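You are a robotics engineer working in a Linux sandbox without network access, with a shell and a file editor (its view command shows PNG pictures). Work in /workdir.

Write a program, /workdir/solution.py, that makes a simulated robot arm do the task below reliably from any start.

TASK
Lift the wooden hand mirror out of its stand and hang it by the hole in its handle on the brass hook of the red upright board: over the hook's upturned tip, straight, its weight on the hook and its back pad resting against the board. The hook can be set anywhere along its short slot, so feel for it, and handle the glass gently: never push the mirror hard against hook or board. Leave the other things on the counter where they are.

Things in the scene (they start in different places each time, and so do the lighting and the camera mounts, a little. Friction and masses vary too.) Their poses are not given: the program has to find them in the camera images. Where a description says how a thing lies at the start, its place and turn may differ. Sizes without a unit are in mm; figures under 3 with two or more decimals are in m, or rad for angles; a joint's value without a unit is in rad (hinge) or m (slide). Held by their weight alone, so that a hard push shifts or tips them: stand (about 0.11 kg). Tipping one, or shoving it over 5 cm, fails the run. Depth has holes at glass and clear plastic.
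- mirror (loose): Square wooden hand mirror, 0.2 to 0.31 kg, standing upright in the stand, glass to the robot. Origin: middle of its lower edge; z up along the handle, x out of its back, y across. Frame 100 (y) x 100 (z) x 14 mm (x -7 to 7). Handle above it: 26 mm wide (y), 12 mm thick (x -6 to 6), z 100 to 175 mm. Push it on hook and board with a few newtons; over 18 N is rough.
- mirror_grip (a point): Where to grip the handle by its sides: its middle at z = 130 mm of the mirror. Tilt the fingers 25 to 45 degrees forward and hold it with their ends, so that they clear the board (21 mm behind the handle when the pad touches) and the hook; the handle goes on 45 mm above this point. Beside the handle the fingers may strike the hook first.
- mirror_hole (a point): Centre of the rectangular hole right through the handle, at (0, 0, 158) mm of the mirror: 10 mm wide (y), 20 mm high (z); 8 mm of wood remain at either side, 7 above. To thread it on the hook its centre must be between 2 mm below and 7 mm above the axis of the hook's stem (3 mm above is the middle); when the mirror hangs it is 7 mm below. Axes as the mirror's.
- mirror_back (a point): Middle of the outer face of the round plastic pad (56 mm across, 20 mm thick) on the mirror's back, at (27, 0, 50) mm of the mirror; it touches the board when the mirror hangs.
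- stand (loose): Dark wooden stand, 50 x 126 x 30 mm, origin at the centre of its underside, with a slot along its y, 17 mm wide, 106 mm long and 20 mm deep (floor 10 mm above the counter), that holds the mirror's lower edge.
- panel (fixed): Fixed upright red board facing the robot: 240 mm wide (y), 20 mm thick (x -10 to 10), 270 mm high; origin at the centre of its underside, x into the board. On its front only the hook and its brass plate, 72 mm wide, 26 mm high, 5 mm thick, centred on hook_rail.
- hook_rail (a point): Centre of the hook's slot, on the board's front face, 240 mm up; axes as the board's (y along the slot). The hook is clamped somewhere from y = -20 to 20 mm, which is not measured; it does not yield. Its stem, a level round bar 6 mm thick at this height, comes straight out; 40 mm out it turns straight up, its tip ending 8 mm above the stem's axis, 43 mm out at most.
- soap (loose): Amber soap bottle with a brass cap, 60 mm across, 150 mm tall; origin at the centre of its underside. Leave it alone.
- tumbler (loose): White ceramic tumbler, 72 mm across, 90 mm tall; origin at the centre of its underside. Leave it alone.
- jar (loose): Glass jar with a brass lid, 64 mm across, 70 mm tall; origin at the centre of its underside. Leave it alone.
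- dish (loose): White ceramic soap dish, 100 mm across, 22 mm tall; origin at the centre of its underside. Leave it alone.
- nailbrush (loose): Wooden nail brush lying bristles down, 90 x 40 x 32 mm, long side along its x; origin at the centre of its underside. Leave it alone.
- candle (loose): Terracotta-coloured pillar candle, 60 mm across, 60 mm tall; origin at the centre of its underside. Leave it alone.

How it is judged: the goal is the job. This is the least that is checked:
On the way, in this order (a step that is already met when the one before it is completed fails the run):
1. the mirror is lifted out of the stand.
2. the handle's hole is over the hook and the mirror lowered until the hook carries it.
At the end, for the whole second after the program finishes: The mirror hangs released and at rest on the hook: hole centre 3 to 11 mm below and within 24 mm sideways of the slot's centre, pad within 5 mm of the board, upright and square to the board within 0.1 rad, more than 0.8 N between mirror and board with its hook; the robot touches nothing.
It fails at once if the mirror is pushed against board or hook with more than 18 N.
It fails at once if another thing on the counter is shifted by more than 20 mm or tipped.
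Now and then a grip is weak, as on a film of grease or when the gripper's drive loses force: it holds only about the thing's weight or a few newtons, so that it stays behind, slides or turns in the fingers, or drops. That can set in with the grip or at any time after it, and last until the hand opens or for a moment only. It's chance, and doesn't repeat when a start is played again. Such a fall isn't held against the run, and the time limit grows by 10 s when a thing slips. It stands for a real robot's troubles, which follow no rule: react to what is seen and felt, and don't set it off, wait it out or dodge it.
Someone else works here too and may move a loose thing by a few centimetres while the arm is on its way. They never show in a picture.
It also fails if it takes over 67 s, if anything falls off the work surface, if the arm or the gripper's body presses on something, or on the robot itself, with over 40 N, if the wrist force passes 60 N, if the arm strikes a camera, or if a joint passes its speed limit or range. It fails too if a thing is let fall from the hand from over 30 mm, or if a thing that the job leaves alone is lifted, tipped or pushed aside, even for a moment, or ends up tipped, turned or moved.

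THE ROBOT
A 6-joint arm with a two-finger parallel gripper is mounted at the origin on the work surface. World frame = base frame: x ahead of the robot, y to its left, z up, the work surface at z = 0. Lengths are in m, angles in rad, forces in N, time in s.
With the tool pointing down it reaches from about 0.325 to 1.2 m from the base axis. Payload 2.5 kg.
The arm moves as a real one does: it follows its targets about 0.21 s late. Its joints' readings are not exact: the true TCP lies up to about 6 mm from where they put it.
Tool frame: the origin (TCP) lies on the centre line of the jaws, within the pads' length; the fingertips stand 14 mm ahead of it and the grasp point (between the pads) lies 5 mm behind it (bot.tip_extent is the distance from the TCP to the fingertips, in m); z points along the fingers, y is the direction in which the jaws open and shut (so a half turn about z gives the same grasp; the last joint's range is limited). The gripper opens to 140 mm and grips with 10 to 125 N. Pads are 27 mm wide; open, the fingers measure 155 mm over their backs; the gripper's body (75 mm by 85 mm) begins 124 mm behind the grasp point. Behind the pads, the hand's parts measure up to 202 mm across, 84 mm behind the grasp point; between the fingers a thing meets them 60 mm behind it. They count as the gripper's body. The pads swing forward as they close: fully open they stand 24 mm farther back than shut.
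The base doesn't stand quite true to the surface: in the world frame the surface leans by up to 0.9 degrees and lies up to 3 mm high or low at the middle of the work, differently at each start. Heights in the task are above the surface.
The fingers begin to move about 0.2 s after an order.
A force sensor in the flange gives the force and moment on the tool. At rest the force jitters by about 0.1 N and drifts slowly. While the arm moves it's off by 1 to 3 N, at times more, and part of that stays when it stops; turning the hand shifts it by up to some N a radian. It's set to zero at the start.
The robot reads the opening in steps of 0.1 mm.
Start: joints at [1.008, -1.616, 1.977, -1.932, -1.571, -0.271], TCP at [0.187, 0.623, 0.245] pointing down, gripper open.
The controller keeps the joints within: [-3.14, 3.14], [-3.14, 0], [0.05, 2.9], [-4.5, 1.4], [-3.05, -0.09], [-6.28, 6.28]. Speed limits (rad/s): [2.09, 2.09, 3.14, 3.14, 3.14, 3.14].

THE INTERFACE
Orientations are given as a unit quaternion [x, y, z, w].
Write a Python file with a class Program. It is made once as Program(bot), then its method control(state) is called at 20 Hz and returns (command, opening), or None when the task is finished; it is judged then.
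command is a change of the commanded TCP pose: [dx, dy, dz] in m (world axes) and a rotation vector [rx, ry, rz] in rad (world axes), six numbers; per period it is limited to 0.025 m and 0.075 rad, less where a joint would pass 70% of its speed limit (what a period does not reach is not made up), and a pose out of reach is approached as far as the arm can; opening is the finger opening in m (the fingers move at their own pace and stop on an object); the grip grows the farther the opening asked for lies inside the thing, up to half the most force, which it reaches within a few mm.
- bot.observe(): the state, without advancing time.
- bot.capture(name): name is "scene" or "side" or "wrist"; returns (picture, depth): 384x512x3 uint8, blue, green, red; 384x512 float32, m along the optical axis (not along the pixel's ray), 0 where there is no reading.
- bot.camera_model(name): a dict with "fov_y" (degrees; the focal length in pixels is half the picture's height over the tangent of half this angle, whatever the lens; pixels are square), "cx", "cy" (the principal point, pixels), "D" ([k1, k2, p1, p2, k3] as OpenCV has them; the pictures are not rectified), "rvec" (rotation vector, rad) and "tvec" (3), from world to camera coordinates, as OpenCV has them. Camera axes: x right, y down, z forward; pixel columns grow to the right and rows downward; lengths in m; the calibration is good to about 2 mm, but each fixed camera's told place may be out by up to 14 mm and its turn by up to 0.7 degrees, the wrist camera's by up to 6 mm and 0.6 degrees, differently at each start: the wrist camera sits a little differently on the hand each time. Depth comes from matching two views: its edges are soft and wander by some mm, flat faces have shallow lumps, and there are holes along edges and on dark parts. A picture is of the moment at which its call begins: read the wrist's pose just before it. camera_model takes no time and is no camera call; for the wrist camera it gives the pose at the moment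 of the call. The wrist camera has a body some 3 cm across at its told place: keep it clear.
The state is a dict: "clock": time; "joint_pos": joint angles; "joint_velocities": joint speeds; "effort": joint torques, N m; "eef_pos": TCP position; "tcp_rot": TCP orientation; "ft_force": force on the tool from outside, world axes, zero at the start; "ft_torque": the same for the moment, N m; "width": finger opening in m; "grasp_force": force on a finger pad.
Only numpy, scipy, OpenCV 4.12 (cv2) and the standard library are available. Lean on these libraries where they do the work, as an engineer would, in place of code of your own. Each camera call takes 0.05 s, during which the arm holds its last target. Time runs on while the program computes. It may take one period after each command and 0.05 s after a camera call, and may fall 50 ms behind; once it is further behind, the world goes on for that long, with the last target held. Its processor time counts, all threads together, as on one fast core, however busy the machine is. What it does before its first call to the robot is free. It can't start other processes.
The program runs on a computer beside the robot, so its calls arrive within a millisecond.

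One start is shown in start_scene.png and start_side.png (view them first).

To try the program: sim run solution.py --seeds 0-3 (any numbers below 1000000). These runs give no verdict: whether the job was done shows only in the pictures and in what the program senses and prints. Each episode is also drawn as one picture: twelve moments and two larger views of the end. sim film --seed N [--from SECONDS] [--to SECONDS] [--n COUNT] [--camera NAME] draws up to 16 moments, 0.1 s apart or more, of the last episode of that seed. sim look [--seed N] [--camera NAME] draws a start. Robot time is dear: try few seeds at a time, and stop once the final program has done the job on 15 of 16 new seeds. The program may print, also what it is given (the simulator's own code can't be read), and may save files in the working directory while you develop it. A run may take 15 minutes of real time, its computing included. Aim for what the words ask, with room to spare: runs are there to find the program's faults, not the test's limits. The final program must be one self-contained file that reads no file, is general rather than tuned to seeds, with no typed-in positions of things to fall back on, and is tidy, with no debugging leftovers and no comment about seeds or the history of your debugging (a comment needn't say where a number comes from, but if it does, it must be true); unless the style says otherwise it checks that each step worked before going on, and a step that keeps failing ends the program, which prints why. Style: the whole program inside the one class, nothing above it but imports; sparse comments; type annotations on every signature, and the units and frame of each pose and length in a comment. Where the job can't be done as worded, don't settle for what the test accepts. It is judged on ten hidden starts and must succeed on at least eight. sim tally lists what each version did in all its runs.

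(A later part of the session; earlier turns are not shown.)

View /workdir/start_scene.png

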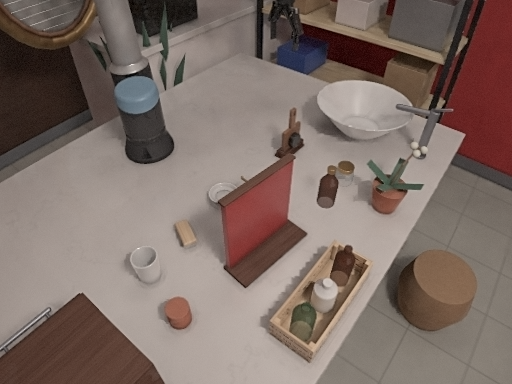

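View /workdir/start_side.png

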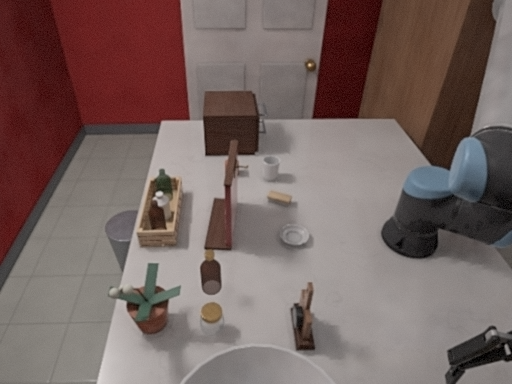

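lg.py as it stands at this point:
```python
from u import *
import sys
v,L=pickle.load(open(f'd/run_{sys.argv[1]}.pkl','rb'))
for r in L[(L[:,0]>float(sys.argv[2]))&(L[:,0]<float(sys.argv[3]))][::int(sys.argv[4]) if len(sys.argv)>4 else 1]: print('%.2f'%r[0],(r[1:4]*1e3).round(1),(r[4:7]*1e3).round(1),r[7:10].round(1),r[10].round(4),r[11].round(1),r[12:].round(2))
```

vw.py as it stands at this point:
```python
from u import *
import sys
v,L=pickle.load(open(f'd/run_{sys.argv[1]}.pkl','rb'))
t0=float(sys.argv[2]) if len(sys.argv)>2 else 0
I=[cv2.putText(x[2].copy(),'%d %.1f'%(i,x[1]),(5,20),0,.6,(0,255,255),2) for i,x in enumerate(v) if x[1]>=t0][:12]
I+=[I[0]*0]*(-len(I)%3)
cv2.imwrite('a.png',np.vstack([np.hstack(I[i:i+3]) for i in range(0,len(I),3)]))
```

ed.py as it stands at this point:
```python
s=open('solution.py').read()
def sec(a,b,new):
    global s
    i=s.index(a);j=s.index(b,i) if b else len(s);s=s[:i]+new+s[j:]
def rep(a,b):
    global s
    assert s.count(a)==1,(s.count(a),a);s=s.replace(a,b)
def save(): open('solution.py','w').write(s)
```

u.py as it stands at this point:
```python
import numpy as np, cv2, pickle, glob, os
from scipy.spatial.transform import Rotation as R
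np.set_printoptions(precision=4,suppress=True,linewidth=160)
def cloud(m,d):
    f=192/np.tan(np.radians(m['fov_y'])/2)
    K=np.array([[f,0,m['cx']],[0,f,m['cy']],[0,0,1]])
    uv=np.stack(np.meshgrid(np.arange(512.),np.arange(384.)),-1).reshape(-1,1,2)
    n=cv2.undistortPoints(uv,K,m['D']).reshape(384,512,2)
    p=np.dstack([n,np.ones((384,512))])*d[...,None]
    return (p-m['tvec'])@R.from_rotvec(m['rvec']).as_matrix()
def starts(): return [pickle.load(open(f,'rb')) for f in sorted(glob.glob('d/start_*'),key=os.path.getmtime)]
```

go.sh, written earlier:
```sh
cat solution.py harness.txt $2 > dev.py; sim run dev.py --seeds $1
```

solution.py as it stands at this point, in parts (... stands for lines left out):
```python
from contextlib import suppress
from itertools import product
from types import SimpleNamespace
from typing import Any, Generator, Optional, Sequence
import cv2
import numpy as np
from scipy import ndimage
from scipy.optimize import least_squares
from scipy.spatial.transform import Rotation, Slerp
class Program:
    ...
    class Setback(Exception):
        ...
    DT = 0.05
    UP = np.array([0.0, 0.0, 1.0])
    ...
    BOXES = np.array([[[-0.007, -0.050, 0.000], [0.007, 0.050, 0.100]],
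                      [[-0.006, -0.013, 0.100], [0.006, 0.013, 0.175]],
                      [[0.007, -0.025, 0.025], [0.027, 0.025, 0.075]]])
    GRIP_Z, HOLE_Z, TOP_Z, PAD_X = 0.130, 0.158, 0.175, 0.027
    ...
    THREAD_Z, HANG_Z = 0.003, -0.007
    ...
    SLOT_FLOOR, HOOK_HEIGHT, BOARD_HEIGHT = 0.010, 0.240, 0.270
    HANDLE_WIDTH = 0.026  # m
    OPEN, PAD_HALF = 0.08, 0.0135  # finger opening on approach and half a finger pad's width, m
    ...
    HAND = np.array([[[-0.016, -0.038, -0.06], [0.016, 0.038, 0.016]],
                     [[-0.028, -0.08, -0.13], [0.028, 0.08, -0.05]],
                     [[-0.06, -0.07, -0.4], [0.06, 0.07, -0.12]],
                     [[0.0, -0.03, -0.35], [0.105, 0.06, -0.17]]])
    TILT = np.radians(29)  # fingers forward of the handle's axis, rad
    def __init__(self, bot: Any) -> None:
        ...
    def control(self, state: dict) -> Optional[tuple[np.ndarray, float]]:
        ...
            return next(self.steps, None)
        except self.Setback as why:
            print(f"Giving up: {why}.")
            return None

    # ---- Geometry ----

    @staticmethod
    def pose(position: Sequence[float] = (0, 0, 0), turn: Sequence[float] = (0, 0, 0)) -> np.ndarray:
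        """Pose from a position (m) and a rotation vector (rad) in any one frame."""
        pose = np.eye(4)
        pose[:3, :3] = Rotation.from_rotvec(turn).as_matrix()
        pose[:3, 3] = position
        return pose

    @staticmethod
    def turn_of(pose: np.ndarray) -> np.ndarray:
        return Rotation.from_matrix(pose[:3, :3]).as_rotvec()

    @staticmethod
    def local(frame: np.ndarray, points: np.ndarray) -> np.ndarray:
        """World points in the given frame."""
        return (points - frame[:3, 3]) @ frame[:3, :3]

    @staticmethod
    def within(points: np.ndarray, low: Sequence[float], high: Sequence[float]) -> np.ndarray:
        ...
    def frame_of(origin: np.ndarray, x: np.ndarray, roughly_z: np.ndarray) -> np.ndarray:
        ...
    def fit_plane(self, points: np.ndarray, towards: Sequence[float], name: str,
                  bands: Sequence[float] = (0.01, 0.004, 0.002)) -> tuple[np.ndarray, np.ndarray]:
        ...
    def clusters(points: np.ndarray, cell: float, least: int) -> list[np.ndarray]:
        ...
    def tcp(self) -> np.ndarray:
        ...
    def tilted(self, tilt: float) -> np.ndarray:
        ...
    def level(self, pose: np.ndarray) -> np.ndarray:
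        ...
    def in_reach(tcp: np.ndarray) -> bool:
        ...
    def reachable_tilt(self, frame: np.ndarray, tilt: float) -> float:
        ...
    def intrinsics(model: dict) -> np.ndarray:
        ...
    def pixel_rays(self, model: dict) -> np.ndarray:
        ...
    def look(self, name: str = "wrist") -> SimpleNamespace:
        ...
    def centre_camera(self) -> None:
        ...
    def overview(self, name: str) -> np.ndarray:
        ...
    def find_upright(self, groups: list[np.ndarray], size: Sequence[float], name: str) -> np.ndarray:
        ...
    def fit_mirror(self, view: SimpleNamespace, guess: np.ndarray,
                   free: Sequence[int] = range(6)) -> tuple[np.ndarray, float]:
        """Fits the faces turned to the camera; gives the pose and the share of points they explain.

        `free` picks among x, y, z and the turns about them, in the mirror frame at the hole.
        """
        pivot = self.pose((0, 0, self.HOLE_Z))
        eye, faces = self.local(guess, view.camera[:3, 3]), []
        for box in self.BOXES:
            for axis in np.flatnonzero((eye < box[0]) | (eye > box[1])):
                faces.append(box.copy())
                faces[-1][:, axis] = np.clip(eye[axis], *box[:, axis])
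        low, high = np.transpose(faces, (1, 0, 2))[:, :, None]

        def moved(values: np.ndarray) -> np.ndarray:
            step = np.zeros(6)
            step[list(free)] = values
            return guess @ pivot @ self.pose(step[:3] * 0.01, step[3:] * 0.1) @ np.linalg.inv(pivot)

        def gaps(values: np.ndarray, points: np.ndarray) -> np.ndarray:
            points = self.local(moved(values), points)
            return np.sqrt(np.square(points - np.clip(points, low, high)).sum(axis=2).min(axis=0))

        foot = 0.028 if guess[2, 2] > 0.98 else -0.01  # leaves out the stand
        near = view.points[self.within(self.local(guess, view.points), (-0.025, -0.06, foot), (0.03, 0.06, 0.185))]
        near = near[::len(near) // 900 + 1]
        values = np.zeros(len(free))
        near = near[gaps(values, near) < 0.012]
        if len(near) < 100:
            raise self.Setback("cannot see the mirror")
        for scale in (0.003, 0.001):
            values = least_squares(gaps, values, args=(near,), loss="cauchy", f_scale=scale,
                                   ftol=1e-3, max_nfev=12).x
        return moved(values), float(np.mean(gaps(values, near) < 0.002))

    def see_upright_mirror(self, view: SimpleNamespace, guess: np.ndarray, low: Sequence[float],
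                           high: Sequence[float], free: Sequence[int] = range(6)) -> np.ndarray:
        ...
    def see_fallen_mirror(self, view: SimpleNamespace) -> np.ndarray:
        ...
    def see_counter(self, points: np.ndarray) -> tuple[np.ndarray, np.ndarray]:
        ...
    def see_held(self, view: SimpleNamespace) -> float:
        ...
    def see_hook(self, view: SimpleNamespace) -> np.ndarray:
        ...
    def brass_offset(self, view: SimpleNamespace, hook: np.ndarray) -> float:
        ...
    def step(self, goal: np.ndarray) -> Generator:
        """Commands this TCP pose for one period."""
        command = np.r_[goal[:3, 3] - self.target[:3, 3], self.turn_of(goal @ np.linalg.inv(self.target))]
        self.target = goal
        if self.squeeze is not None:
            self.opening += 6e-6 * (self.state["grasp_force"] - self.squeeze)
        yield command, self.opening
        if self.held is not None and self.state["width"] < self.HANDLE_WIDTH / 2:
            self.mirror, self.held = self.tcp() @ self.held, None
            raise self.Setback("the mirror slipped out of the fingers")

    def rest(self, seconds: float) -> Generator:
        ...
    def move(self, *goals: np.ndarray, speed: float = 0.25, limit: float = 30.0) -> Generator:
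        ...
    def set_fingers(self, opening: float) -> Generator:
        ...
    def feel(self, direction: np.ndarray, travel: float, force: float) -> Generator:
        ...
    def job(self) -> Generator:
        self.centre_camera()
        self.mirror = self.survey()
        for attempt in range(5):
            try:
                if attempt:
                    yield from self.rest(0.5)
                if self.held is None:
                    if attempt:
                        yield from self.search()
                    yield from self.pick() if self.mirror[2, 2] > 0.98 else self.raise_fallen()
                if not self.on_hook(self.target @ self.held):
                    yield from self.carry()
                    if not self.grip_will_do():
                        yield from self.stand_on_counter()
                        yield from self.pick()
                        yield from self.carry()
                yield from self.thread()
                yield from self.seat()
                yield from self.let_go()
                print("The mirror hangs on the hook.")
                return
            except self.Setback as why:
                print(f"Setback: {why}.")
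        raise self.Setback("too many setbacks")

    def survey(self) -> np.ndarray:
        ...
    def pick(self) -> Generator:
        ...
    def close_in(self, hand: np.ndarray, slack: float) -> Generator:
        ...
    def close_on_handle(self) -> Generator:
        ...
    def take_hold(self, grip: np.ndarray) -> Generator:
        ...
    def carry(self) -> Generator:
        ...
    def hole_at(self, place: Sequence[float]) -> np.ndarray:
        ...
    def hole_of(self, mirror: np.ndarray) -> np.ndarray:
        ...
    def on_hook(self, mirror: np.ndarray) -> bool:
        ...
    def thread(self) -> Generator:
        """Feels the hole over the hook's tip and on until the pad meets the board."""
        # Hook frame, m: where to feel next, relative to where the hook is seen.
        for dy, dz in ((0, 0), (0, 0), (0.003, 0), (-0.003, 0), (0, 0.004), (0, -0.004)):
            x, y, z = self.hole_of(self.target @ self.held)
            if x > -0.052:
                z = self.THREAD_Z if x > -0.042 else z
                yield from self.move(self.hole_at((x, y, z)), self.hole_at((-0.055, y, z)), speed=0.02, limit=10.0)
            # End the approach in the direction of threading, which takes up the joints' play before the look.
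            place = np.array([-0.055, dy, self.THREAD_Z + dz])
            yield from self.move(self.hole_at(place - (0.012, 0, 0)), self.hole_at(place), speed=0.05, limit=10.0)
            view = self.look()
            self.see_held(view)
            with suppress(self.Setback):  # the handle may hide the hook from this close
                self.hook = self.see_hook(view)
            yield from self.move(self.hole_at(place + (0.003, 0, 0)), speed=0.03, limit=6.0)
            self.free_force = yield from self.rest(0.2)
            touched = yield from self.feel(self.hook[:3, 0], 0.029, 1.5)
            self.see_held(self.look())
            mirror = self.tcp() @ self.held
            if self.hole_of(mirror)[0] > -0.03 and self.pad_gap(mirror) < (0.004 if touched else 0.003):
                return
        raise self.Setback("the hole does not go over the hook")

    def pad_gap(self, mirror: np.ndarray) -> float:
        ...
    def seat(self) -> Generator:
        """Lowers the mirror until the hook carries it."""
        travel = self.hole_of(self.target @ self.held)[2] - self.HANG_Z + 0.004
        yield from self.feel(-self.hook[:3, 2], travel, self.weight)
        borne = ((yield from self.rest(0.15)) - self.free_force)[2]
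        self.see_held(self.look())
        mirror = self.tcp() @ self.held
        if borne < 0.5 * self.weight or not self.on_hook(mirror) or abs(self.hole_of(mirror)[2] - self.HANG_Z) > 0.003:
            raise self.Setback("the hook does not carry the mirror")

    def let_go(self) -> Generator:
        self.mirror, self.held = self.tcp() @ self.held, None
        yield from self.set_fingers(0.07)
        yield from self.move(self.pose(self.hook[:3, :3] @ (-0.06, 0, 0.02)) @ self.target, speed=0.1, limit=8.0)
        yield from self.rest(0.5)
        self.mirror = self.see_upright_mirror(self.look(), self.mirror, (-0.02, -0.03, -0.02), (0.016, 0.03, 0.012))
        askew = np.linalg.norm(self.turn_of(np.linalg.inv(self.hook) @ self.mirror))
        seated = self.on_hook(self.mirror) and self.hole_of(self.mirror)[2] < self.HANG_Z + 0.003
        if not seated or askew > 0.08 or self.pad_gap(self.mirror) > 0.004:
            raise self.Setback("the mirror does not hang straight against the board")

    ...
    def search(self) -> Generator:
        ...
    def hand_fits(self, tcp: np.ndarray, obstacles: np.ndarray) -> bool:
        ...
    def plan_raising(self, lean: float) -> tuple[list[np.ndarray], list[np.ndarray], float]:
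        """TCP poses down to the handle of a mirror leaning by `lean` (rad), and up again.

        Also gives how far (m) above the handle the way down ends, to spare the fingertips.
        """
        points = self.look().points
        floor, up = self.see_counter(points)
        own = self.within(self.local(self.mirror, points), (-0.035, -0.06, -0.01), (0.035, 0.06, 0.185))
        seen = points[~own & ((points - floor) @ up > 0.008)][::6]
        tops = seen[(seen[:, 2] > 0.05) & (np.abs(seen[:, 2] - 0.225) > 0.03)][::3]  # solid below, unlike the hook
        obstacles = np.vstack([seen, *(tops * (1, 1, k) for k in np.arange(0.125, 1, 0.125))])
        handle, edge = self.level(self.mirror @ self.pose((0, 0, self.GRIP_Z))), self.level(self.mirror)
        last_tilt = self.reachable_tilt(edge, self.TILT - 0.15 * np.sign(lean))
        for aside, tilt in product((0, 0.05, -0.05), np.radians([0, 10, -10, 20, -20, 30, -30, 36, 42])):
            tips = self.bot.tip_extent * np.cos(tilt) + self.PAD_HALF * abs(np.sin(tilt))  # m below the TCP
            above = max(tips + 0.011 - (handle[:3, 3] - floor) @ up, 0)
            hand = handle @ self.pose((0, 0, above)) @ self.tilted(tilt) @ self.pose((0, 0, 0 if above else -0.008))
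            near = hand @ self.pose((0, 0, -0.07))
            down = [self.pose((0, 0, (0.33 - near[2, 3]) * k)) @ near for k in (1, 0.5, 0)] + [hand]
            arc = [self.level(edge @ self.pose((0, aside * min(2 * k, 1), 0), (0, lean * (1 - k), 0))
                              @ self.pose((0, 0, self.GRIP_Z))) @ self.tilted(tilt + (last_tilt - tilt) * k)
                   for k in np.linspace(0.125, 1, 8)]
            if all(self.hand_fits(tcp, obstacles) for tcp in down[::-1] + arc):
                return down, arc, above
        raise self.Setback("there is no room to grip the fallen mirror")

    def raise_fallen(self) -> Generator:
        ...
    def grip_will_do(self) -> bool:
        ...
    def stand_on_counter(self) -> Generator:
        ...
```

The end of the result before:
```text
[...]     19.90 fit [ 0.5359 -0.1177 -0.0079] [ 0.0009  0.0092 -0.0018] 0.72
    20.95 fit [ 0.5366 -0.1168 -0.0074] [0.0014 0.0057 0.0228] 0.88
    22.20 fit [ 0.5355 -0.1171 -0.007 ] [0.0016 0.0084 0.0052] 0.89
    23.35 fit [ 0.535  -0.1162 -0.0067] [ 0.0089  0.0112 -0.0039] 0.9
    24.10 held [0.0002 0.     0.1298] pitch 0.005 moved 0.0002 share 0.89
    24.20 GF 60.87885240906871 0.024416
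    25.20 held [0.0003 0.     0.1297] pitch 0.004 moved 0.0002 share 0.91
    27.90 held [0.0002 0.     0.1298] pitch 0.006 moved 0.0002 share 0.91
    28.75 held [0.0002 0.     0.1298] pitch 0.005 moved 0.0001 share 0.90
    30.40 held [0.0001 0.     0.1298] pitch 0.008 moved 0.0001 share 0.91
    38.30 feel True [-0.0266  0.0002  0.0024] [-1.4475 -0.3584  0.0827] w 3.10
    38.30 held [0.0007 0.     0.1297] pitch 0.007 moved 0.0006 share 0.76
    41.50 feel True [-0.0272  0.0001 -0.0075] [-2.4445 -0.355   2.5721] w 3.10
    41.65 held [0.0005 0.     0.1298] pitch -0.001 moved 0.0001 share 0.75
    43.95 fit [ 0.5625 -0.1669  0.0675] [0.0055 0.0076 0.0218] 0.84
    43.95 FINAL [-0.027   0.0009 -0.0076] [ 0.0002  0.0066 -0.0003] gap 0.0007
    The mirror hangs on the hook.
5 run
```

```bash
cd /workdir; python3 lg.py 4534292 13.7 17.6 2; echo; python3 lg.py 4338879 22 26 3; echo; python3 lg.py 4201761 17 23 4; python3 vw.py 4201761 12
```

View /workdir/a.png

```text
13.75 [ 538.4 -168.9  207.6] [ 538.6 -169.   208. ] [-2.   4.6 -4.9] 0.0244 61.0 [ 0.14  1.71 -0.1 ]
13.85 [ 538.6 -169.   207.9] [ 538.6 -169.   208. ] [-1.8  4.6 -2. ] 0.0265 0.0 [ 0.14  1.2  -0.1 ]
13.95 [ 538.6 -169.   208. ] [ 539. -169.  208.] [-2.   4.4 -1.9] 0.0273 0.0 [ 0.15  1.19 -0.1 ]
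14.05 [ 538.8 -169.   208. ] [ 539.4 -169.   208. ] [-2.   4.9 -1.9] 0.0277 0.0 [ 0.15  1.2  -0.1 ]
14.15 [ 539.1 -169.   208. ] [ 539.8 -169.   208. ] [-1.9  4.4 -2.3] 0.0277 0.0 [ 0.16  1.19 -0.1 ]
14.25 [ 539.5 -169.   208. ] [ 540.2 -169.   208. ] [-2.2  4.6 -2.1] 0.0277 0.0 [ 0.17  1.2  -0.1 ]
14.35 [ 539.8 -169.   208. ] [ 540.6 -169.   208. ] [-2.1  4.7 -1.9] 0.0272 0.0 [ 0.16  1.2  -0.1 ]
14.45 [ 540.2 -169.   208. ] [ 541. -169.  208.] [-2.1  4.7 -1.9] 0.0268 0.0 [ 0.16  1.19 -0.09]
14.55 [ 540.6 -169.   208. ] [ 541.4 -169.   208. ] [-2.3  4.4 -2.1] 0.0263 0.0 [ 0.15  1.2  -0.09]
14.65 [ 541. -169.  208.] [ 541.8 -169.   208. ] [-2.   4.4 -2. ] 0.026 0.0 [ 0.15  1.21 -0.09]
14.75 [ 541.4 -169.   208. ] [ 542.2 -169.   208. ] [-2.2  4.7 -2.1] 0.0255 0.0 [ 0.15  1.2  -0.1 ]
14.85 [ 541.8 -169.   208. ] [ 542.6 -169.   208. ] [-2.2  4.5 -2.1] 0.0251 0.0 [ 0.16  1.2  -0.1 ]
14.95 [ 542.2 -169.   208. ] [ 543.  -168.9  208. ] [-2.4  4.5 -1.7] 0.0246 0.0 [ 0.16  1.21 -0.1 ]
15.05 [ 542.6 -169.   208. ] [ 543.4 -168.9  208. ] [-2.3  4.7 -2.1] 0.0243 0.0 [ 0.16  1.2  -0.1 ]
15.15 [ 543.  -168.9  208. ] [ 543.8 -168.9  208. ] [-2.5  4.7 -2.4] 0.0239 0.0 [ 0.15  1.2  -0.09]
15.25 [ 543.4 -168.9  208. ] [ 544.2 -168.9  208. ] [-2.2  4.8 -2.1] 0.0234 0.0 [ 0.16  1.21 -0.1 ]
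15.35 [ 543.8 -168.9  208. ] [ 544.6 -168.9  208. ] [-2.2  4.6 -2.2] 0.023 0.0 [ 0.17  1.2  -0.1 ]
15.45 [ 544.2 -168.9  208. ] [ 545.  -168.9  208. ] [-2.4  4.9 -2.2] 0.0225 0.0 [ 0.17  1.2  -0.1 ]
15.55 [ 544.6 -168.9  208. ] [ 545.4 -168.9  208. ] [-2.3  4.9 -2.2] 0.0222 0.0 [ 0.16  1.21 -0.1 ]
15.65 [ 545.  -168.9  208. ] [ 545.8 -168.9  208. ] [-2.3  4.7 -2. ] 0.0217 0.0 [ 0.16  1.2  -0.1 ]
15.75 [ 545.4 -168.9  208. ] [ 546.2 -168.9  208. ] [-2.3  4.8 -1.9] 0.0213 0.0 [ 0.16  1.21 -0.1 ]
15.85 [ 545.8 -168.9  208. ] [ 546.6 -168.9  208. ] [-2.3  4.8 -2.2] 0.0208 0.0 [ 0.16  1.2  -0.1 ]
15.95 [ 546.2 -168.9  208. ] [ 547.  -168.9  208. ] [-2.2  5.1 -2.1] 0.0205 0.0 [ 0.16  1.2  -0.1 ]
16.05 [ 546.6 -168.9  208. ] [ 547.4 -168.9  208. ] [-2.3  4.7 -2.2] 0.02 0.0 [ 0.16  1.22 -0.1 ]
16.15 [ 547.  -168.9  208. ] [ 547.8 -168.8  208. ] [-2.7  4.5 -2.3] 0.0099 0.0 [ 0.15  1.22 -0.09]
16.25 [ 546.8 -168.9  207.4] [ 547.8 -168.8  208. ] [-18.4   2.8  -1.2] 0.0006 10.8 [-0.32  5.44 -0.28]
16.35 [ 546.9 -168.8  207.1] [ 547.8 -168.8  208. ] [-21.6   3.2  -0. ] 0.0003 10.3 [-0.16  6.14 -0.17]
16.45 [ 546.9 -168.9  207.1] [ 547.8 -168.8  208. ] [-23.1   3.9   0.6] 0.0003 10.9 [-0.06  6.47 -0.11]
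16.55 [ 546.9 -168.9  207.1] [ 547.8 -168.8  208. ] [-23.3   3.2  -0.4] 0.0003 11.1 [-0.28  6.74 -0.23]
16.65 [ 546.9 -168.9  207. ] [ 547.8 -168.8  208. ] [-23.    3.1  -0. ] 0.0003 10.5 [-0.23  6.58 -0.19]
16.75 [ 546.9 -168.9  207. ] [ 547.8 -168.8  208. ] [-23.2   3.    0.1] 0.0003 10.6 [-0.22  6.59 -0.2 ]
16.85 [ 546.9 -168.9  207. ] [ 547.8 -168.8  208. ] [-23.2   3.3  -0.1] 0.0003 10.6 [-0.22  6.6  -0.2 ]
16.95 [ 547.7 -168.8  207.9] [ 547.8 -168.8  208. ] [-2.1  4.8 -2.2] 0.0227 0.0 [ 0.14  1.16 -0.09]
17.05 [ 547.8 -168.8  208. ] [ 547.8 -168.8  208. ] [-2.2  4.5 -2.1] 0.0477 0.0 [ 0.15  1.19 -0.1 ]
17.15 [ 547.8 -168.8  208. ] [ 547.8 -168.8  208. ] [-2.3  4.5 -2.1] 0.0727 0.0 [ 0.15  1.2  -0.1 ]
17.25 [ 547.8 -168.8  208. ] [ 547.8 -168.8  208. ] [-2.   4.7 -2.4] 0.08 0.0 [ 0.15  1.19 -0.1 ]
17.35 [ 547.8 -168.8  208. ] [ 547.  -168.9  209.6] [-2.1  4.6 -2.3] 0.08 0.0 [ 0.15  1.18 -0.1 ]
17.45 [ 547.4 -168.8  208.6] [ 540.9 -169.1  220.6] [-2.   4.9 -2.8] 0.08 0.0 [ 0.16  1.19 -0.1 ]
17.55 [ 544.6 -168.9  213.3] [ 531.2 -169.4  238.3] [-1.6  4.8 -3.2] 0.08 0.0 [ 0.16  1.17 -0.1 ]

22.01 [ 512.5 -257.   211. ] [ 513.4 -257.3  211.3] [-1.1  1.2 -2.8] 0.0246 61.0 [ 0.07  1.46 -0.03]
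22.16 [ 513.1 -257.1  211. ] [ 514.  -257.3  211.3] [-1.   0.7 -0.4] 0.0262 0.0 [ 0.03  1.1  -0.05]
22.31 [ 513.8 -257.3  211.3] [ 514.6 -257.4  211.3] [-1.1  0.8 -0.3] 0.0273 0.0 [ 0.06  1.09 -0.03]
22.46 [ 514.4 -257.3  211.3] [ 515.2 -257.4  211.3] [-1.2  0.8 -0.2] 0.0277 0.0 [ 0.06  1.08 -0.03]
22.61 [ 515.  -257.4  211.3] [ 515.8 -257.4  211.3] [-1.1  0.8 -0.1] 0.0277 0.0 [ 0.07  1.09 -0.03]
22.76 [ 515.6 -257.4  211.3] [ 516.4 -257.5  211.3] [-1.2  0.7 -0.1] 0.027 0.0 [ 0.06  1.08 -0.03]
22.91 [ 516.2 -257.5  211.3] [ 517.  -257.5  211.3] [-1.4  0.8  0. ] 0.0264 0.0 [ 0.08  1.09 -0.03]
23.06 [ 516.8 -257.5  211.3] [ 517.6 -257.6  211.3] [-0.9  0.5 -0.1] 0.0258 0.0 [ 0.08  1.1  -0.02]
23.21 [ 517.4 -257.6  211.3] [ 518.2 -257.6  211.3] [-1.3  0.8 -0.3] 0.0252 0.0 [ 0.08  1.09 -0.03]
23.36 [ 518.  -257.6  211.3] [ 518.8 -257.7  211.3] [-1.3  0.7 -0.2] 0.0245 0.0 [ 0.07  1.08 -0.03]
23.51 [ 518.6 -257.7  211.3] [ 519.4 -257.7  211.3] [-1.4  0.7 -0.1] 0.0239 0.0 [ 0.06  1.08 -0.04]
23.66 [ 519.2 -257.7  211.3] [ 520.  -257.8  211.3] [-1.2  0.9 -0.6] 0.0233 0.0 [ 0.07  1.07 -0.03]
23.81 [ 519.8 -257.8  211.3] [ 520.6 -257.8  211.3] [-1.5  0.9 -0.1] 0.0226 0.0 [ 0.06  1.08 -0.04]
23.96 [ 520.4 -257.8  211.3] [ 521.2 -257.9  211.3] [-1.3  1.1 -0.3] 0.0221 0.0 [ 0.06  1.08 -0.04]
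24.11 [ 521.  -257.9  211.3] [ 521.8 -257.9  211.3] [-1.5  0.9  0.1] 0.0214 0.0 [ 0.07  1.07 -0.03]
24.26 [ 521.6 -257.9  211.3] [ 522.4 -258.   211.4] [-1.2  0.9 -0.4] 0.0208 0.0 [ 0.08  1.08 -0.03]
24.41 [ 522.2 -258.   211.3] [ 523.  -258.   211.4] [-1.3  0.8 -0.4] 0.0202 0.0 [ 0.07  1.08 -0.03]
24.56 [ 522.7 -258.2  211.4] [ 523.4 -258.1  211.4] [-10.9   0.6   3.4] 0.0037 63.5 [-0.06  3.17 -0.19]
24.71 [ 522.8 -258.3  211.3] [ 523.4 -258.1  211.4] [-21.6   3.5   9.1] 0.0037 64.7 [0.75 5.21 0.17]
24.86 [ 522.8 -258.3  211.2] [ 523.4 -258.1  211.4] [-24.7   4.5  10.6] 0.0037 65.0 [0.95 5.81 0.27]
25.01 [ 522.8 -258.3  211.2] [ 523.4 -258.1  211.4] [-25.2   4.6  10.8] 0.0037 65.0 [1.   5.93 0.28]
25.16 [ 522.8 -258.3  211.2] [ 523.4 -258.1  211.4] [-25.4   4.8  11. ] 0.0037 65.1 [1.01 5.96 0.29]
25.31 [ 523.3 -258.1  211.4] [ 523.4 -258.1  211.4] [-1.1  0.4 -0.1] 0.0261 0.0 [ 0.08  1.08 -0.03]
25.46 [ 523.4 -258.1  211.4] [ 523.4 -258.1  211.4] [-1.1  0.5  0.1] 0.0636 0.0 [ 0.08  1.1  -0.02]
25.61 [ 523.4 -258.1  211.4] [ 523.4 -258.1  211.4] [-1.2  0.5 -0. ] 0.08 0.0 [ 0.07  1.09 -0.03]
25.76 [ 523.3 -258.1  211.4] [ 520.2 -257.8  217.1] [-0.7  0.5 -0.3] 0.08 0.0 [ 0.06  1.09 -0.03]
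25.91 [ 520.3 -257.7  216.5] [ 507.4 -256.5  240.6] [ 0.4  0.7 -0.4] 0.08 0.0 [ 0.08  1.12 -0.01]

17.02 [379.5 108.7 300. ] [379.5 108.7 300. ] [-1.4 -3.6  0.4] 0.14 0.0 [-0.    0.49  0.02]
17.32 [379.8 108.7 300.1] [387.  110.2 302.5] [-2.3 -4.  -0.1] 0.14 0.0 [-0.01  0.57  0.02]
17.52 [389.7 110.6 303.7] [415.6 115.8 312. ] [-2.4 -2.3 -0.6] 0.1052 0.0 [-0.03  0.59  0.03]
17.72 [416.9 115.8 313.8] [457.  124.  325.8] [-2.8 -3.7 -0.9] 0.0552 0.0 [0.01 0.4  0.01]
17.92 [454.2 122.8 323. ] [469.8 126.5 295.6] [-0.1 -3.7  2.2] 0.05 0.0 [ 0.08 -0.27 -0.  ]
18.12 [468.  125.9 293.5] [469.8 126.5 253.8] [ 0.7 -4.   0.9] 0.05 0.0 [ 0.06 -0.09 -0.02]
18.32 [469.9 126.4 255.6] [469.8 126.5 228.1] [-2.4 -3.3  0.5] 0.05 0.0 [ 0.06 -0.04 -0.  ]
18.52 [469.8 126.5 231.7] [469.8 126.5 224.4] [-2.4 -3.6 -0.3] 0.05 0.0 [ 0.04 -0.02 -0.01]
18.72 [469.8 126.5 225.5] [469.8 126.5 224.4] [-1.7 -3.9  0.1] 0.05 0.0 [ 0.04 -0.02 -0.01]
18.92 [469.8 126.5 224.4] [469.8 126.5 221.6] [-2.  -3.9  0.3] 0.05 0.0 [ 0.05 -0.02 -0.02]
19.12 [469.9 126.5 220.6] [469.8 126.5 211. ] [-1.6 -3.5  0.8] 0.05 0.0 [ 0.04 -0.03 -0.01]
19.32 [469.9 126.5 210.3] [469.8 126.5 195.7] [-1.2 -3.6  0.8] 0.05 0.0 [ 0.04 -0.02 -0.01]
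19.52 [469.9 126.5 195.5] [469.8 126.5 179.1] [-1.4 -3.5 -0.5] 0.05 0.0 [ 0.04 -0.01 -0.02]
19.72 [469.9 126.5 179.3] [469.8 126.5 164.6] [-1.7 -3.7  0.8] 0.05 0.0 [ 0.05 -0.03 -0.02]
19.92 [469.8 126.5 165.4] [469.8 126.5 155.7] [-1.4 -3.1  0.3] 0.05 0.0 [ 0.05 -0.02 -0.02]
20.12 [469.8 126.5 157. ] [469.8 126.5 154.4] [-1.8 -3.6 -0.3] 0.05 0.0 [ 0.04 -0.02 -0.01]
20.32 [469.8 126.5 154.8] [469.8 126.5 154.4] [-2.1 -3.3  0.1] 0.05 0.0 [ 0.05 -0.02 -0.  ]
20.52 [469.8 126.5 154.5] [469.8 126.5 154.4] [-1.9 -3.3  0.5] 0.05 0.0 [ 0.05 -0.03 -0.  ]
20.72 [470.9 126.2 155.6] [469.8 126.5 154.4] [-3.8 -3.5 17.9] 0.0316 57.2 [-1.4   1.09 -0.18]
20.92 [470.9 126.2 155.7] [469.8 126.5 154.4] [-3.7 -3.6 16.5] 0.0314 57.0 [-1.31  1.01 -0.16]
21.12 [470.9 126.2 155.6] [469.8 126.5 154.4] [-3.7 -3.6 16.5] 0.0314 57.0 [-1.31  1.   -0.15]
21.32 [470.9 126.  155.7] [469.3 123.  154.8] [-3.8 -3.1 17.2] 0.0314 57.1 [-1.23  1.04 -0.16]
21.52 [470.6 121.6 156.5] [467.4 110.2 156.2] [-2.   1.5 23.6] 0.0308 58.2 [0.04 0.07 0.02]
21.72 [469.1 109.3 158.2] [464.9  99.2 157.4] [-0.9 -0.  19.6] 0.03 52.1 [ 0.31 -0.13  0.02]
21.92 [466.4 100.7 158.5] [462.4  99.5 157.2] [-3.3 -2.3 13.7] 0.03 45.0 [-0.57  0.42 -0.04]
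22.12 [462.8  99.7 156.9] [460.8  99.7 157. ] [-2.  -2.8  0.3] 0.0304 0.2 [0.29 0.57 0.05]
22.32 [461.   99.8 156.6] [460.6  99.7 156.9] [-2.7 -3.   0.3] 0.0308 0.1 [0.24 0.72 0.06]
22.52 [460.6  99.8 156.9] [460.6  99.7 156.9] [-2.5 -3.1  0.3] 0.0307 0.2 [0.26 0.71 0.07]
22.72 [460.6  99.7 156.9] [460.6  99.7 156.9] [-2.  -2.9  0.1] 0.0307 0.2 [0.28 0.74 0.07]
22.92 [460.6  99.7 157. ] [460.6  99.7 156.9] [-2.6 -3.9  1.5] 0.024 60.7 [-0.14  0.78 -0.03]
```

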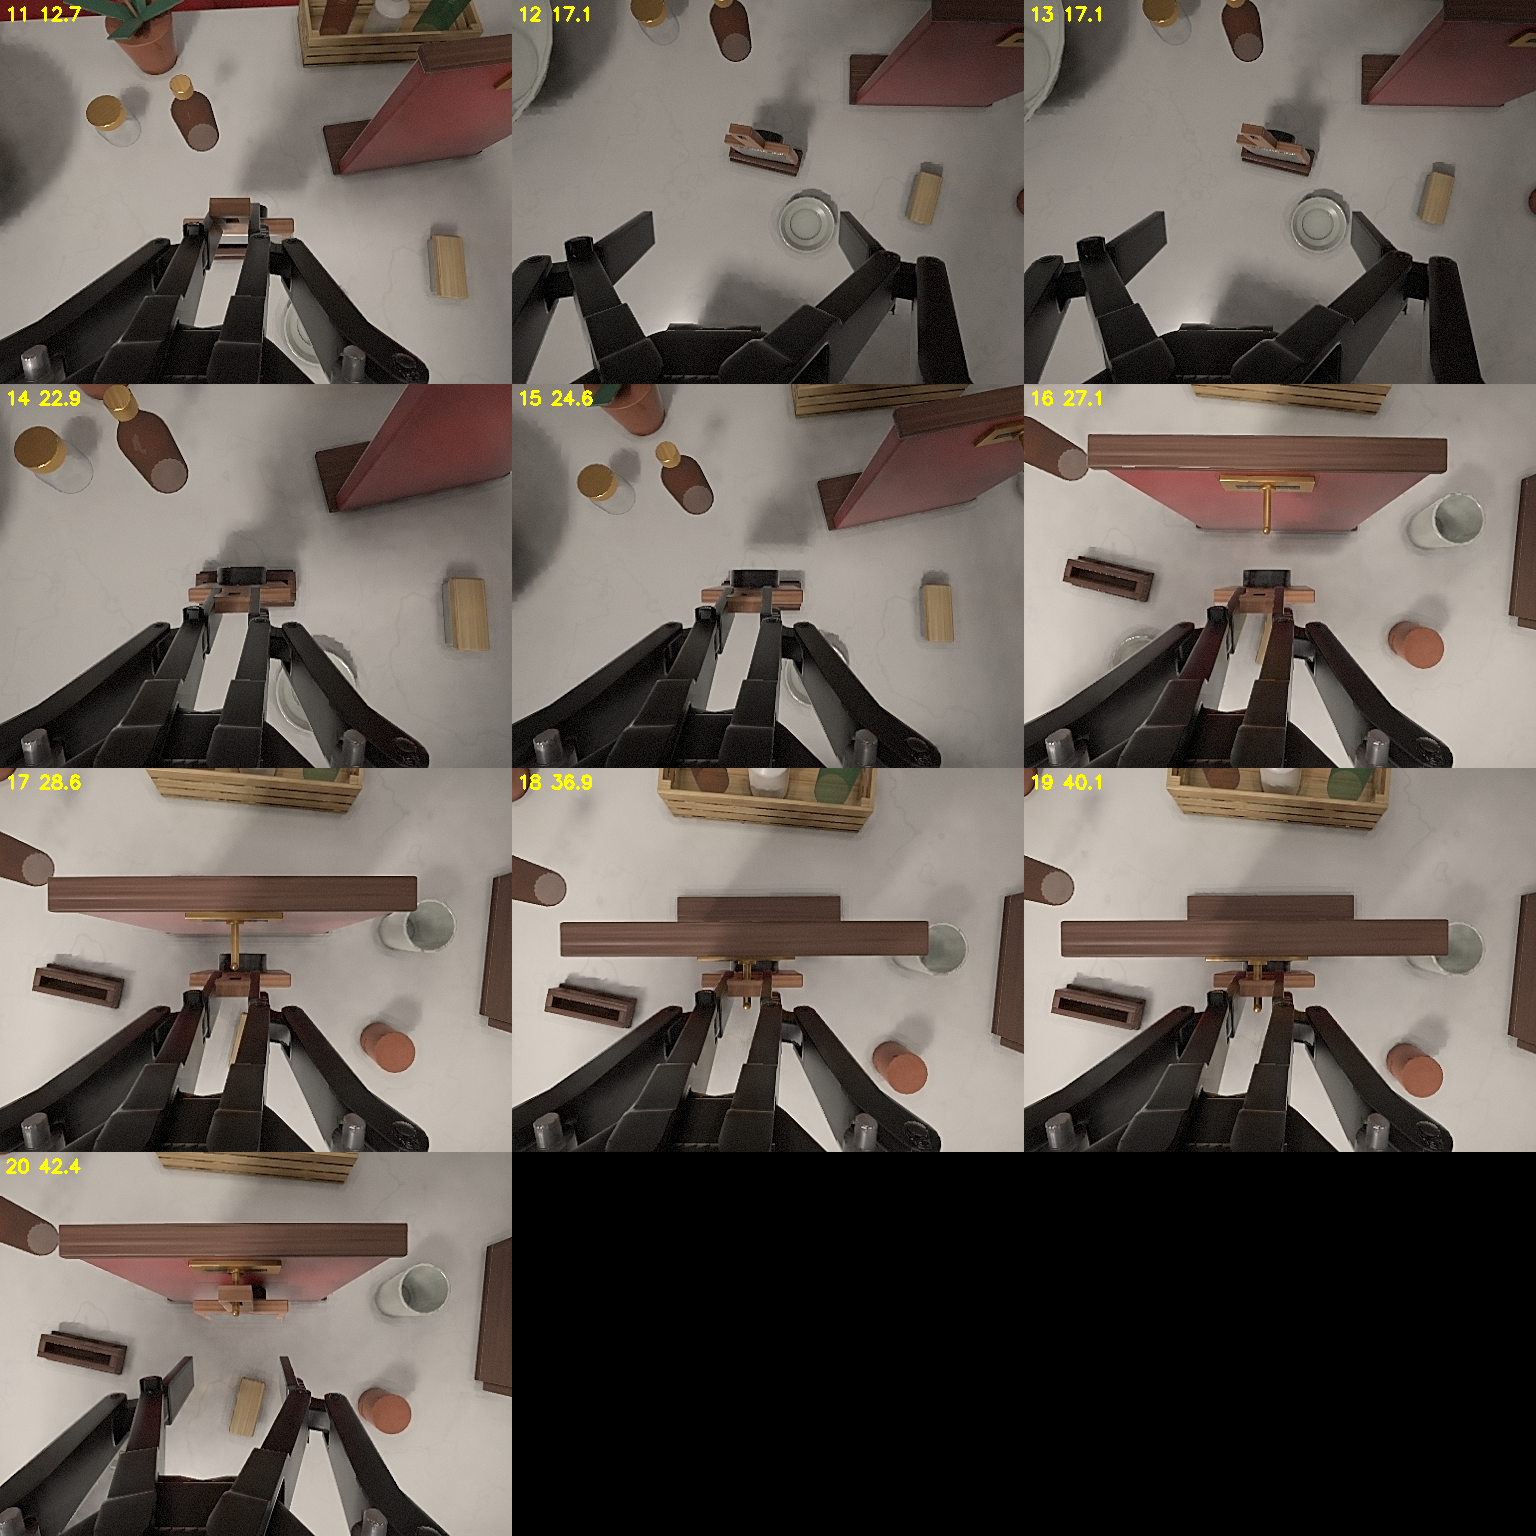

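```bash
cd /workdir; python3 - <<'E'
from ed import *
rep('''            self.mirror, self.held = self.tcp() @ self.held, None
            raise self.Setback("the mirror slipped out''','''            self.mirror, self.held = self.tcp() @ self.held, None
            self.opening = self.OPEN
            raise self.Setback("the mirror slipped out''')
rep('''                    yield from self.pick() if self.mirror[2, 2] > 0.98 else self.raise_fallen()
''','''                    yield from self.pick() if self.stands(self.mirror) else self.raise_fallen()
''')
rep('foot = 0.028 if guess[2, 2] > 0.98 else','foot = 0.028 if self.stands(guess) else')
rep('''    @staticmethod
    def in_reach(''','''    @staticmethod
    def stands(mirror: np.ndarray) -> bool:
        return mirror[2, 2] > 0.9 and abs(mirror[2, 0]) < 0.2

    @staticmethod
    def in_reach(''')
rep('''        yield from self.feel(-self.hook[:3, 2], travel, self.weight)
        borne = ((yield from self.rest(0.15)) - self.free_force)[2]
''','''        borne = yield from self.feel(-self.hook[:3, 2], travel, self.weight)
        borne = borne or ((yield from self.rest(0.15)) - self.free_force)[2] > 0.6 * self.weight
''')
rep('if borne < 0.5 * self.weight or not self.on_hook(mirror) or abs(self.hole_of(mirror)[2] - self.HANG_Z) > 0.003:','if not (borne and self.on_hook(mirror) and self.hole_of(mirror)[2] < self.HANG_Z + 0.003):')
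rep('self.hook[:3, 0], 0.029, 1.5','self.hook[:3, 0], 0.028, 1.5')
rep('''        for aside, tilt in product((0, 0.05, -0.05), np''','''        drags = np.array([[0, 0, 0], [-0.04, 0, 0], [0, 0.05, 0], [0, -0.05, 0]])  # of the lower edge, m, its own axes
        for drag, tilt in product(drags, np''')
rep('(0, aside * min(2 * k, 1), 0)','drag * min(2 * k, 1)')
save()
E
python3 - <<'E'
from u import *
from types import SimpleNamespace as NS
from solution import Program
import time
for tag,t in (('4338879',28.2),):
    v,L=pickle.load(open(f'd/run_{tag}.pkl','rb'));V=lambda x:NS(picture=x[2],points=x[3].astype(float),camera=x[4],model=x[5])
    p=Program.__new__(Program);p.clutter=np.empty((0,3));p.bot=NS(tip_extent=.014)
    p.look=lambda n='wrist':V([x for x in v if x[0]==n and (n!='wrist' or x[1]>t)][0]);p.survey()
    w=p.look();w.points=w.points[~p.within(p.local(p.board,w.points), (-0.016, -0.145, -1), (0.1, 0.145, 1))];p.mirror=p.see_fallen_mirror(w);cv2.imwrite('a.png',w.picture)
    t0=time.time()
    try: d,a,ab=p.plan_raising(-1.57);print(d[-1],a[-1])
    except Exception as e: print(e)
    print(time.time()-t0)
E
cat > inj_misc.txt <<'E'
    def survey(s): return super().survey()@s.pose((.035,-.04,0),(0,0,.3))
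    def brass_offset(s,*a):
        s.bo=_B.brass_offset(s,*a);return s.bo+[.0045,-.0045,.003][int(s.tag)%3]
    def grip_will_do(s): return int(s.tag)%3!=2
E
sh go.sh 0-3 inj_misc.txt | grep -v -e drawn -e print -e 'hook \[' -e held
```

```text
there is no room to grip the fallen mirror
0.12151575088500977
seed 0: stopped at 53.80 s: the program stopped with an error, or used up its computing time (53.8 s)
  peaks (forces smoothed over 0.04 s; joint_speed as a share of its limit): {'wrist_N': 6.71, 'joint_speed': 0.49}
    Traceback (most recent call last):
      File "/workdir/dev.py", line 721, in control
        if r is None or 66.5<st['clock']<66.6: _p.dump((s.views,np.array(s.log)),open(f'd/run_{s.tag}.pkl','wb'))
                                               ~~~~~~~^^^^^^^^^^^^^^^^^^^^^^^^^^^^^^^^^^^^^^^^^^^^^^^^^^^^^^^^^^^
    OSError: [Errno 27] File too large
    tag 4240682
    2.65 fit [0.5229 0.3094 0.0112] [0.0078 0.0093 0.0198] 0.87
    4.10 fit [0.5237 0.3117 0.0123] [0.0067 0.0073 0.0211] 0.9
    5.25 fit [0.5231 0.3103 0.0129] [0.0046 0.0099 0.0285] 0.89
    6.10 GF 61.04661041299778 0.023744
    16.45 feel True [-0.0789  0.0778 -0.0824] [-0.0597  0.1965  1.1963] w 3.10
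    18.05 fit [ 0.461  -0.1042 -0.0027] [ 0.0111  0.0077 -0.1581] 0.88
    19.35 fit [ 0.4604 -0.1052 -0.0022] [ 0.0044  0.0137 -0.1621] 0.9
    20.50 fit [ 0.4601 -0.1056 -0.0014] [ 0.0077  0.012  -0.1556] 0.89
    29.15 feel True [-0.0476  0.      0.0026] [-1.6984 -1.5054  0.2469] w 3.10
    33.85 feel True [-0.0478  0.      0.0026] [-1.431  -1.1151 -0.0175] w 3.10
    38.30 feel True [-0.0486  0.0031  0.0024] [-1.5954 -0.2959 -0.3998] w 3.10
    48.35 feel True [-0.0263 -0.0028  0.0024] [-1.8973 -0.2991 -0.4508] w 3.10
    51.45 feel True [-0.0261 -0.0029 -0.0073] [-2.2364 -0.2332  1.692 ] w 3.10
    53.75 fit [ 0.4994 -0.1953  0.072 ] [ 0.0018  0.0184 -0.1489] 0.85
    53.75 FINAL [-0.0264 -0.0033 -0.008 ] [-0.0075  0.0122 -0.0086] gap 0.0007
    The mirror hangs on the hook.
seed 1: ran (37.76 s, 0.06 s of it while the program computed)
  peaks (forces smoothed over 0.04 s; joint_speed as a share of its limit): {'wrist_N': 5.21, 'joint_speed': 0.41}
    tag 4379788
    3.16 fit [0.5967 0.2391 0.0062] [-0.0033  0.0249  0.0507] 0.82
    4.66 fit [0.5964 0.2411 0.0069] [-0.0031  0.0261  0.0208] 0.89
    5.81 fit [0.5964 0.2404 0.0073] [-0.0087  0.0271  0.0328] 0.88
    6.66 GF 61.0919418421895 0.023856
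    16.11 feel True [-0.0476  0.0002  0.0025] [-1.795   0.1825 -0.3455] w 2.72
    20.81 feel True [-0.0478  0.0002  0.0025] [-1.4605  0.6253 -0.1136] w 2.72
    31.01 feel True [-0.0258  0.0032  0.0025] [-2.0047 -0.2125 -0.3849] w 2.72
    34.11 feel True [-0.0259  0.0031 -0.0072] [-2.45   -0.6712  1.4222] w 2.72
    36.41 fit [ 0.5916 -0.1656  0.0712] [-0.0074  0.0327  0.1405] 0.83
    36.41 FINAL [-0.0262  0.0052 -0.0078] [-0.0009  0.0132  0.0013] gap 0.0006
    The mirror hangs on the hook.
seed 2: ran (41.31 s, 0.11 s of it while the program computed)
  peaks (forces smoothed over 0.04 s; joint_speed as a share of its limit): {'wrist_N': 7.83, 'joint_speed': 0.41}
    tag 4239637
    3.36 fit [0.5817 0.1344 0.0058] [ 0.0043  0.0112 -0.0717] 0.86
    4.76 fit [0.5815 0.1356 0.0065] [ 0.0011  0.0086 -0.1077] 0.88
    5.91 fit [0.5818 0.1362 0.0067] [ 0.0045  0.0071 -0.1207] 0.9
    6.76 GF 61.029647271934664 0.023744
    6.81 GF 33.20118427276611 0.024752
    6.86 GF 17.410549521446228 0.025424
    7.11 GF 62.49278464982082 0.023744
    The grip is weak; gripping again.
    9.71 fit [0.5813 0.1361 0.0067] [ 0.004   0.0073 -0.1165] 0.9
    19.76 feel True [-0.0482  0.0003  0.0025] [-1.2243  1.1096  0.0142] w 3.10
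    24.36 feel True [-0.0478  0.0002  0.0025] [-1.2658  1.2415  0.3023] w 3.10
    34.56 feel True [-0.0259  0.0032  0.0024] [-1.428   0.1751 -0.5754] w 3.10
    37.66 feel True [-0.0262  0.003  -0.0071] [-2.143   0.3657  3.1237] w 3.10
    39.96 fit [ 0.5132 -0.2575  0.0661] [ 0.0105  0.0122 -0.1334] 0.85
    39.96 FINAL [-0.0266  0.0041 -0.0078] [ 0.0065  0.0097 -0.0043] gap 0.0007
    The mirror hangs on the hook.
seed 3: ran (41.25 s, 0.05 s of it while the program computed)
  peaks (forces smoothed over 0.04 s; joint_speed as a share of its limit): {'wrist_N': 7.72, 'joint_speed': 0.57}
    tag 4205574
    2.80 fit [0.5001 0.2661 0.0073] [ 0.0013 -0.0035  0.1326] 0.85
    4.25 fit [0.5002 0.2666 0.0077] [-0.0009 -0.0018  0.1243] 0.89
    5.40 fit [0.5002 0.2647 0.0082] [-0.005  -0.0015  0.1186] 0.9
    6.25 GF 60.81750553053439 0.02408
    15.30 feel True [-0.0482  0.0001  0.0026] [-2.0124 -0.7393 -0.0174] w 3.01
    19.90 feel True [-0.0482  0.0001  0.0025] [-2.5324 -0.8352 -0.0372] w 3.01
    24.50 feel True [-0.0482  0.0031  0.0025] [-2.6868 -0.2538 -0.3864] w 3.01
    34.55 feel True [-0.0266 -0.0029  0.0025] [-1.0945 -1.152  -0.3333] w 3.01
    37.60 feel True [-0.0269 -0.003  -0.0068] [-1.4153 -0.3361  2.136 ] w 3.01
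    39.90 fit [ 0.476  -0.1098  0.0695] [-0.0127  0.0065  0.022 ] 0.86
    39.90 FINAL [-0.0267 -0.002  -0.008 ] [-0.0149  0.0162 -0.0051] gap 0.0014
    The mirror hangs on the hook.
4 run
```

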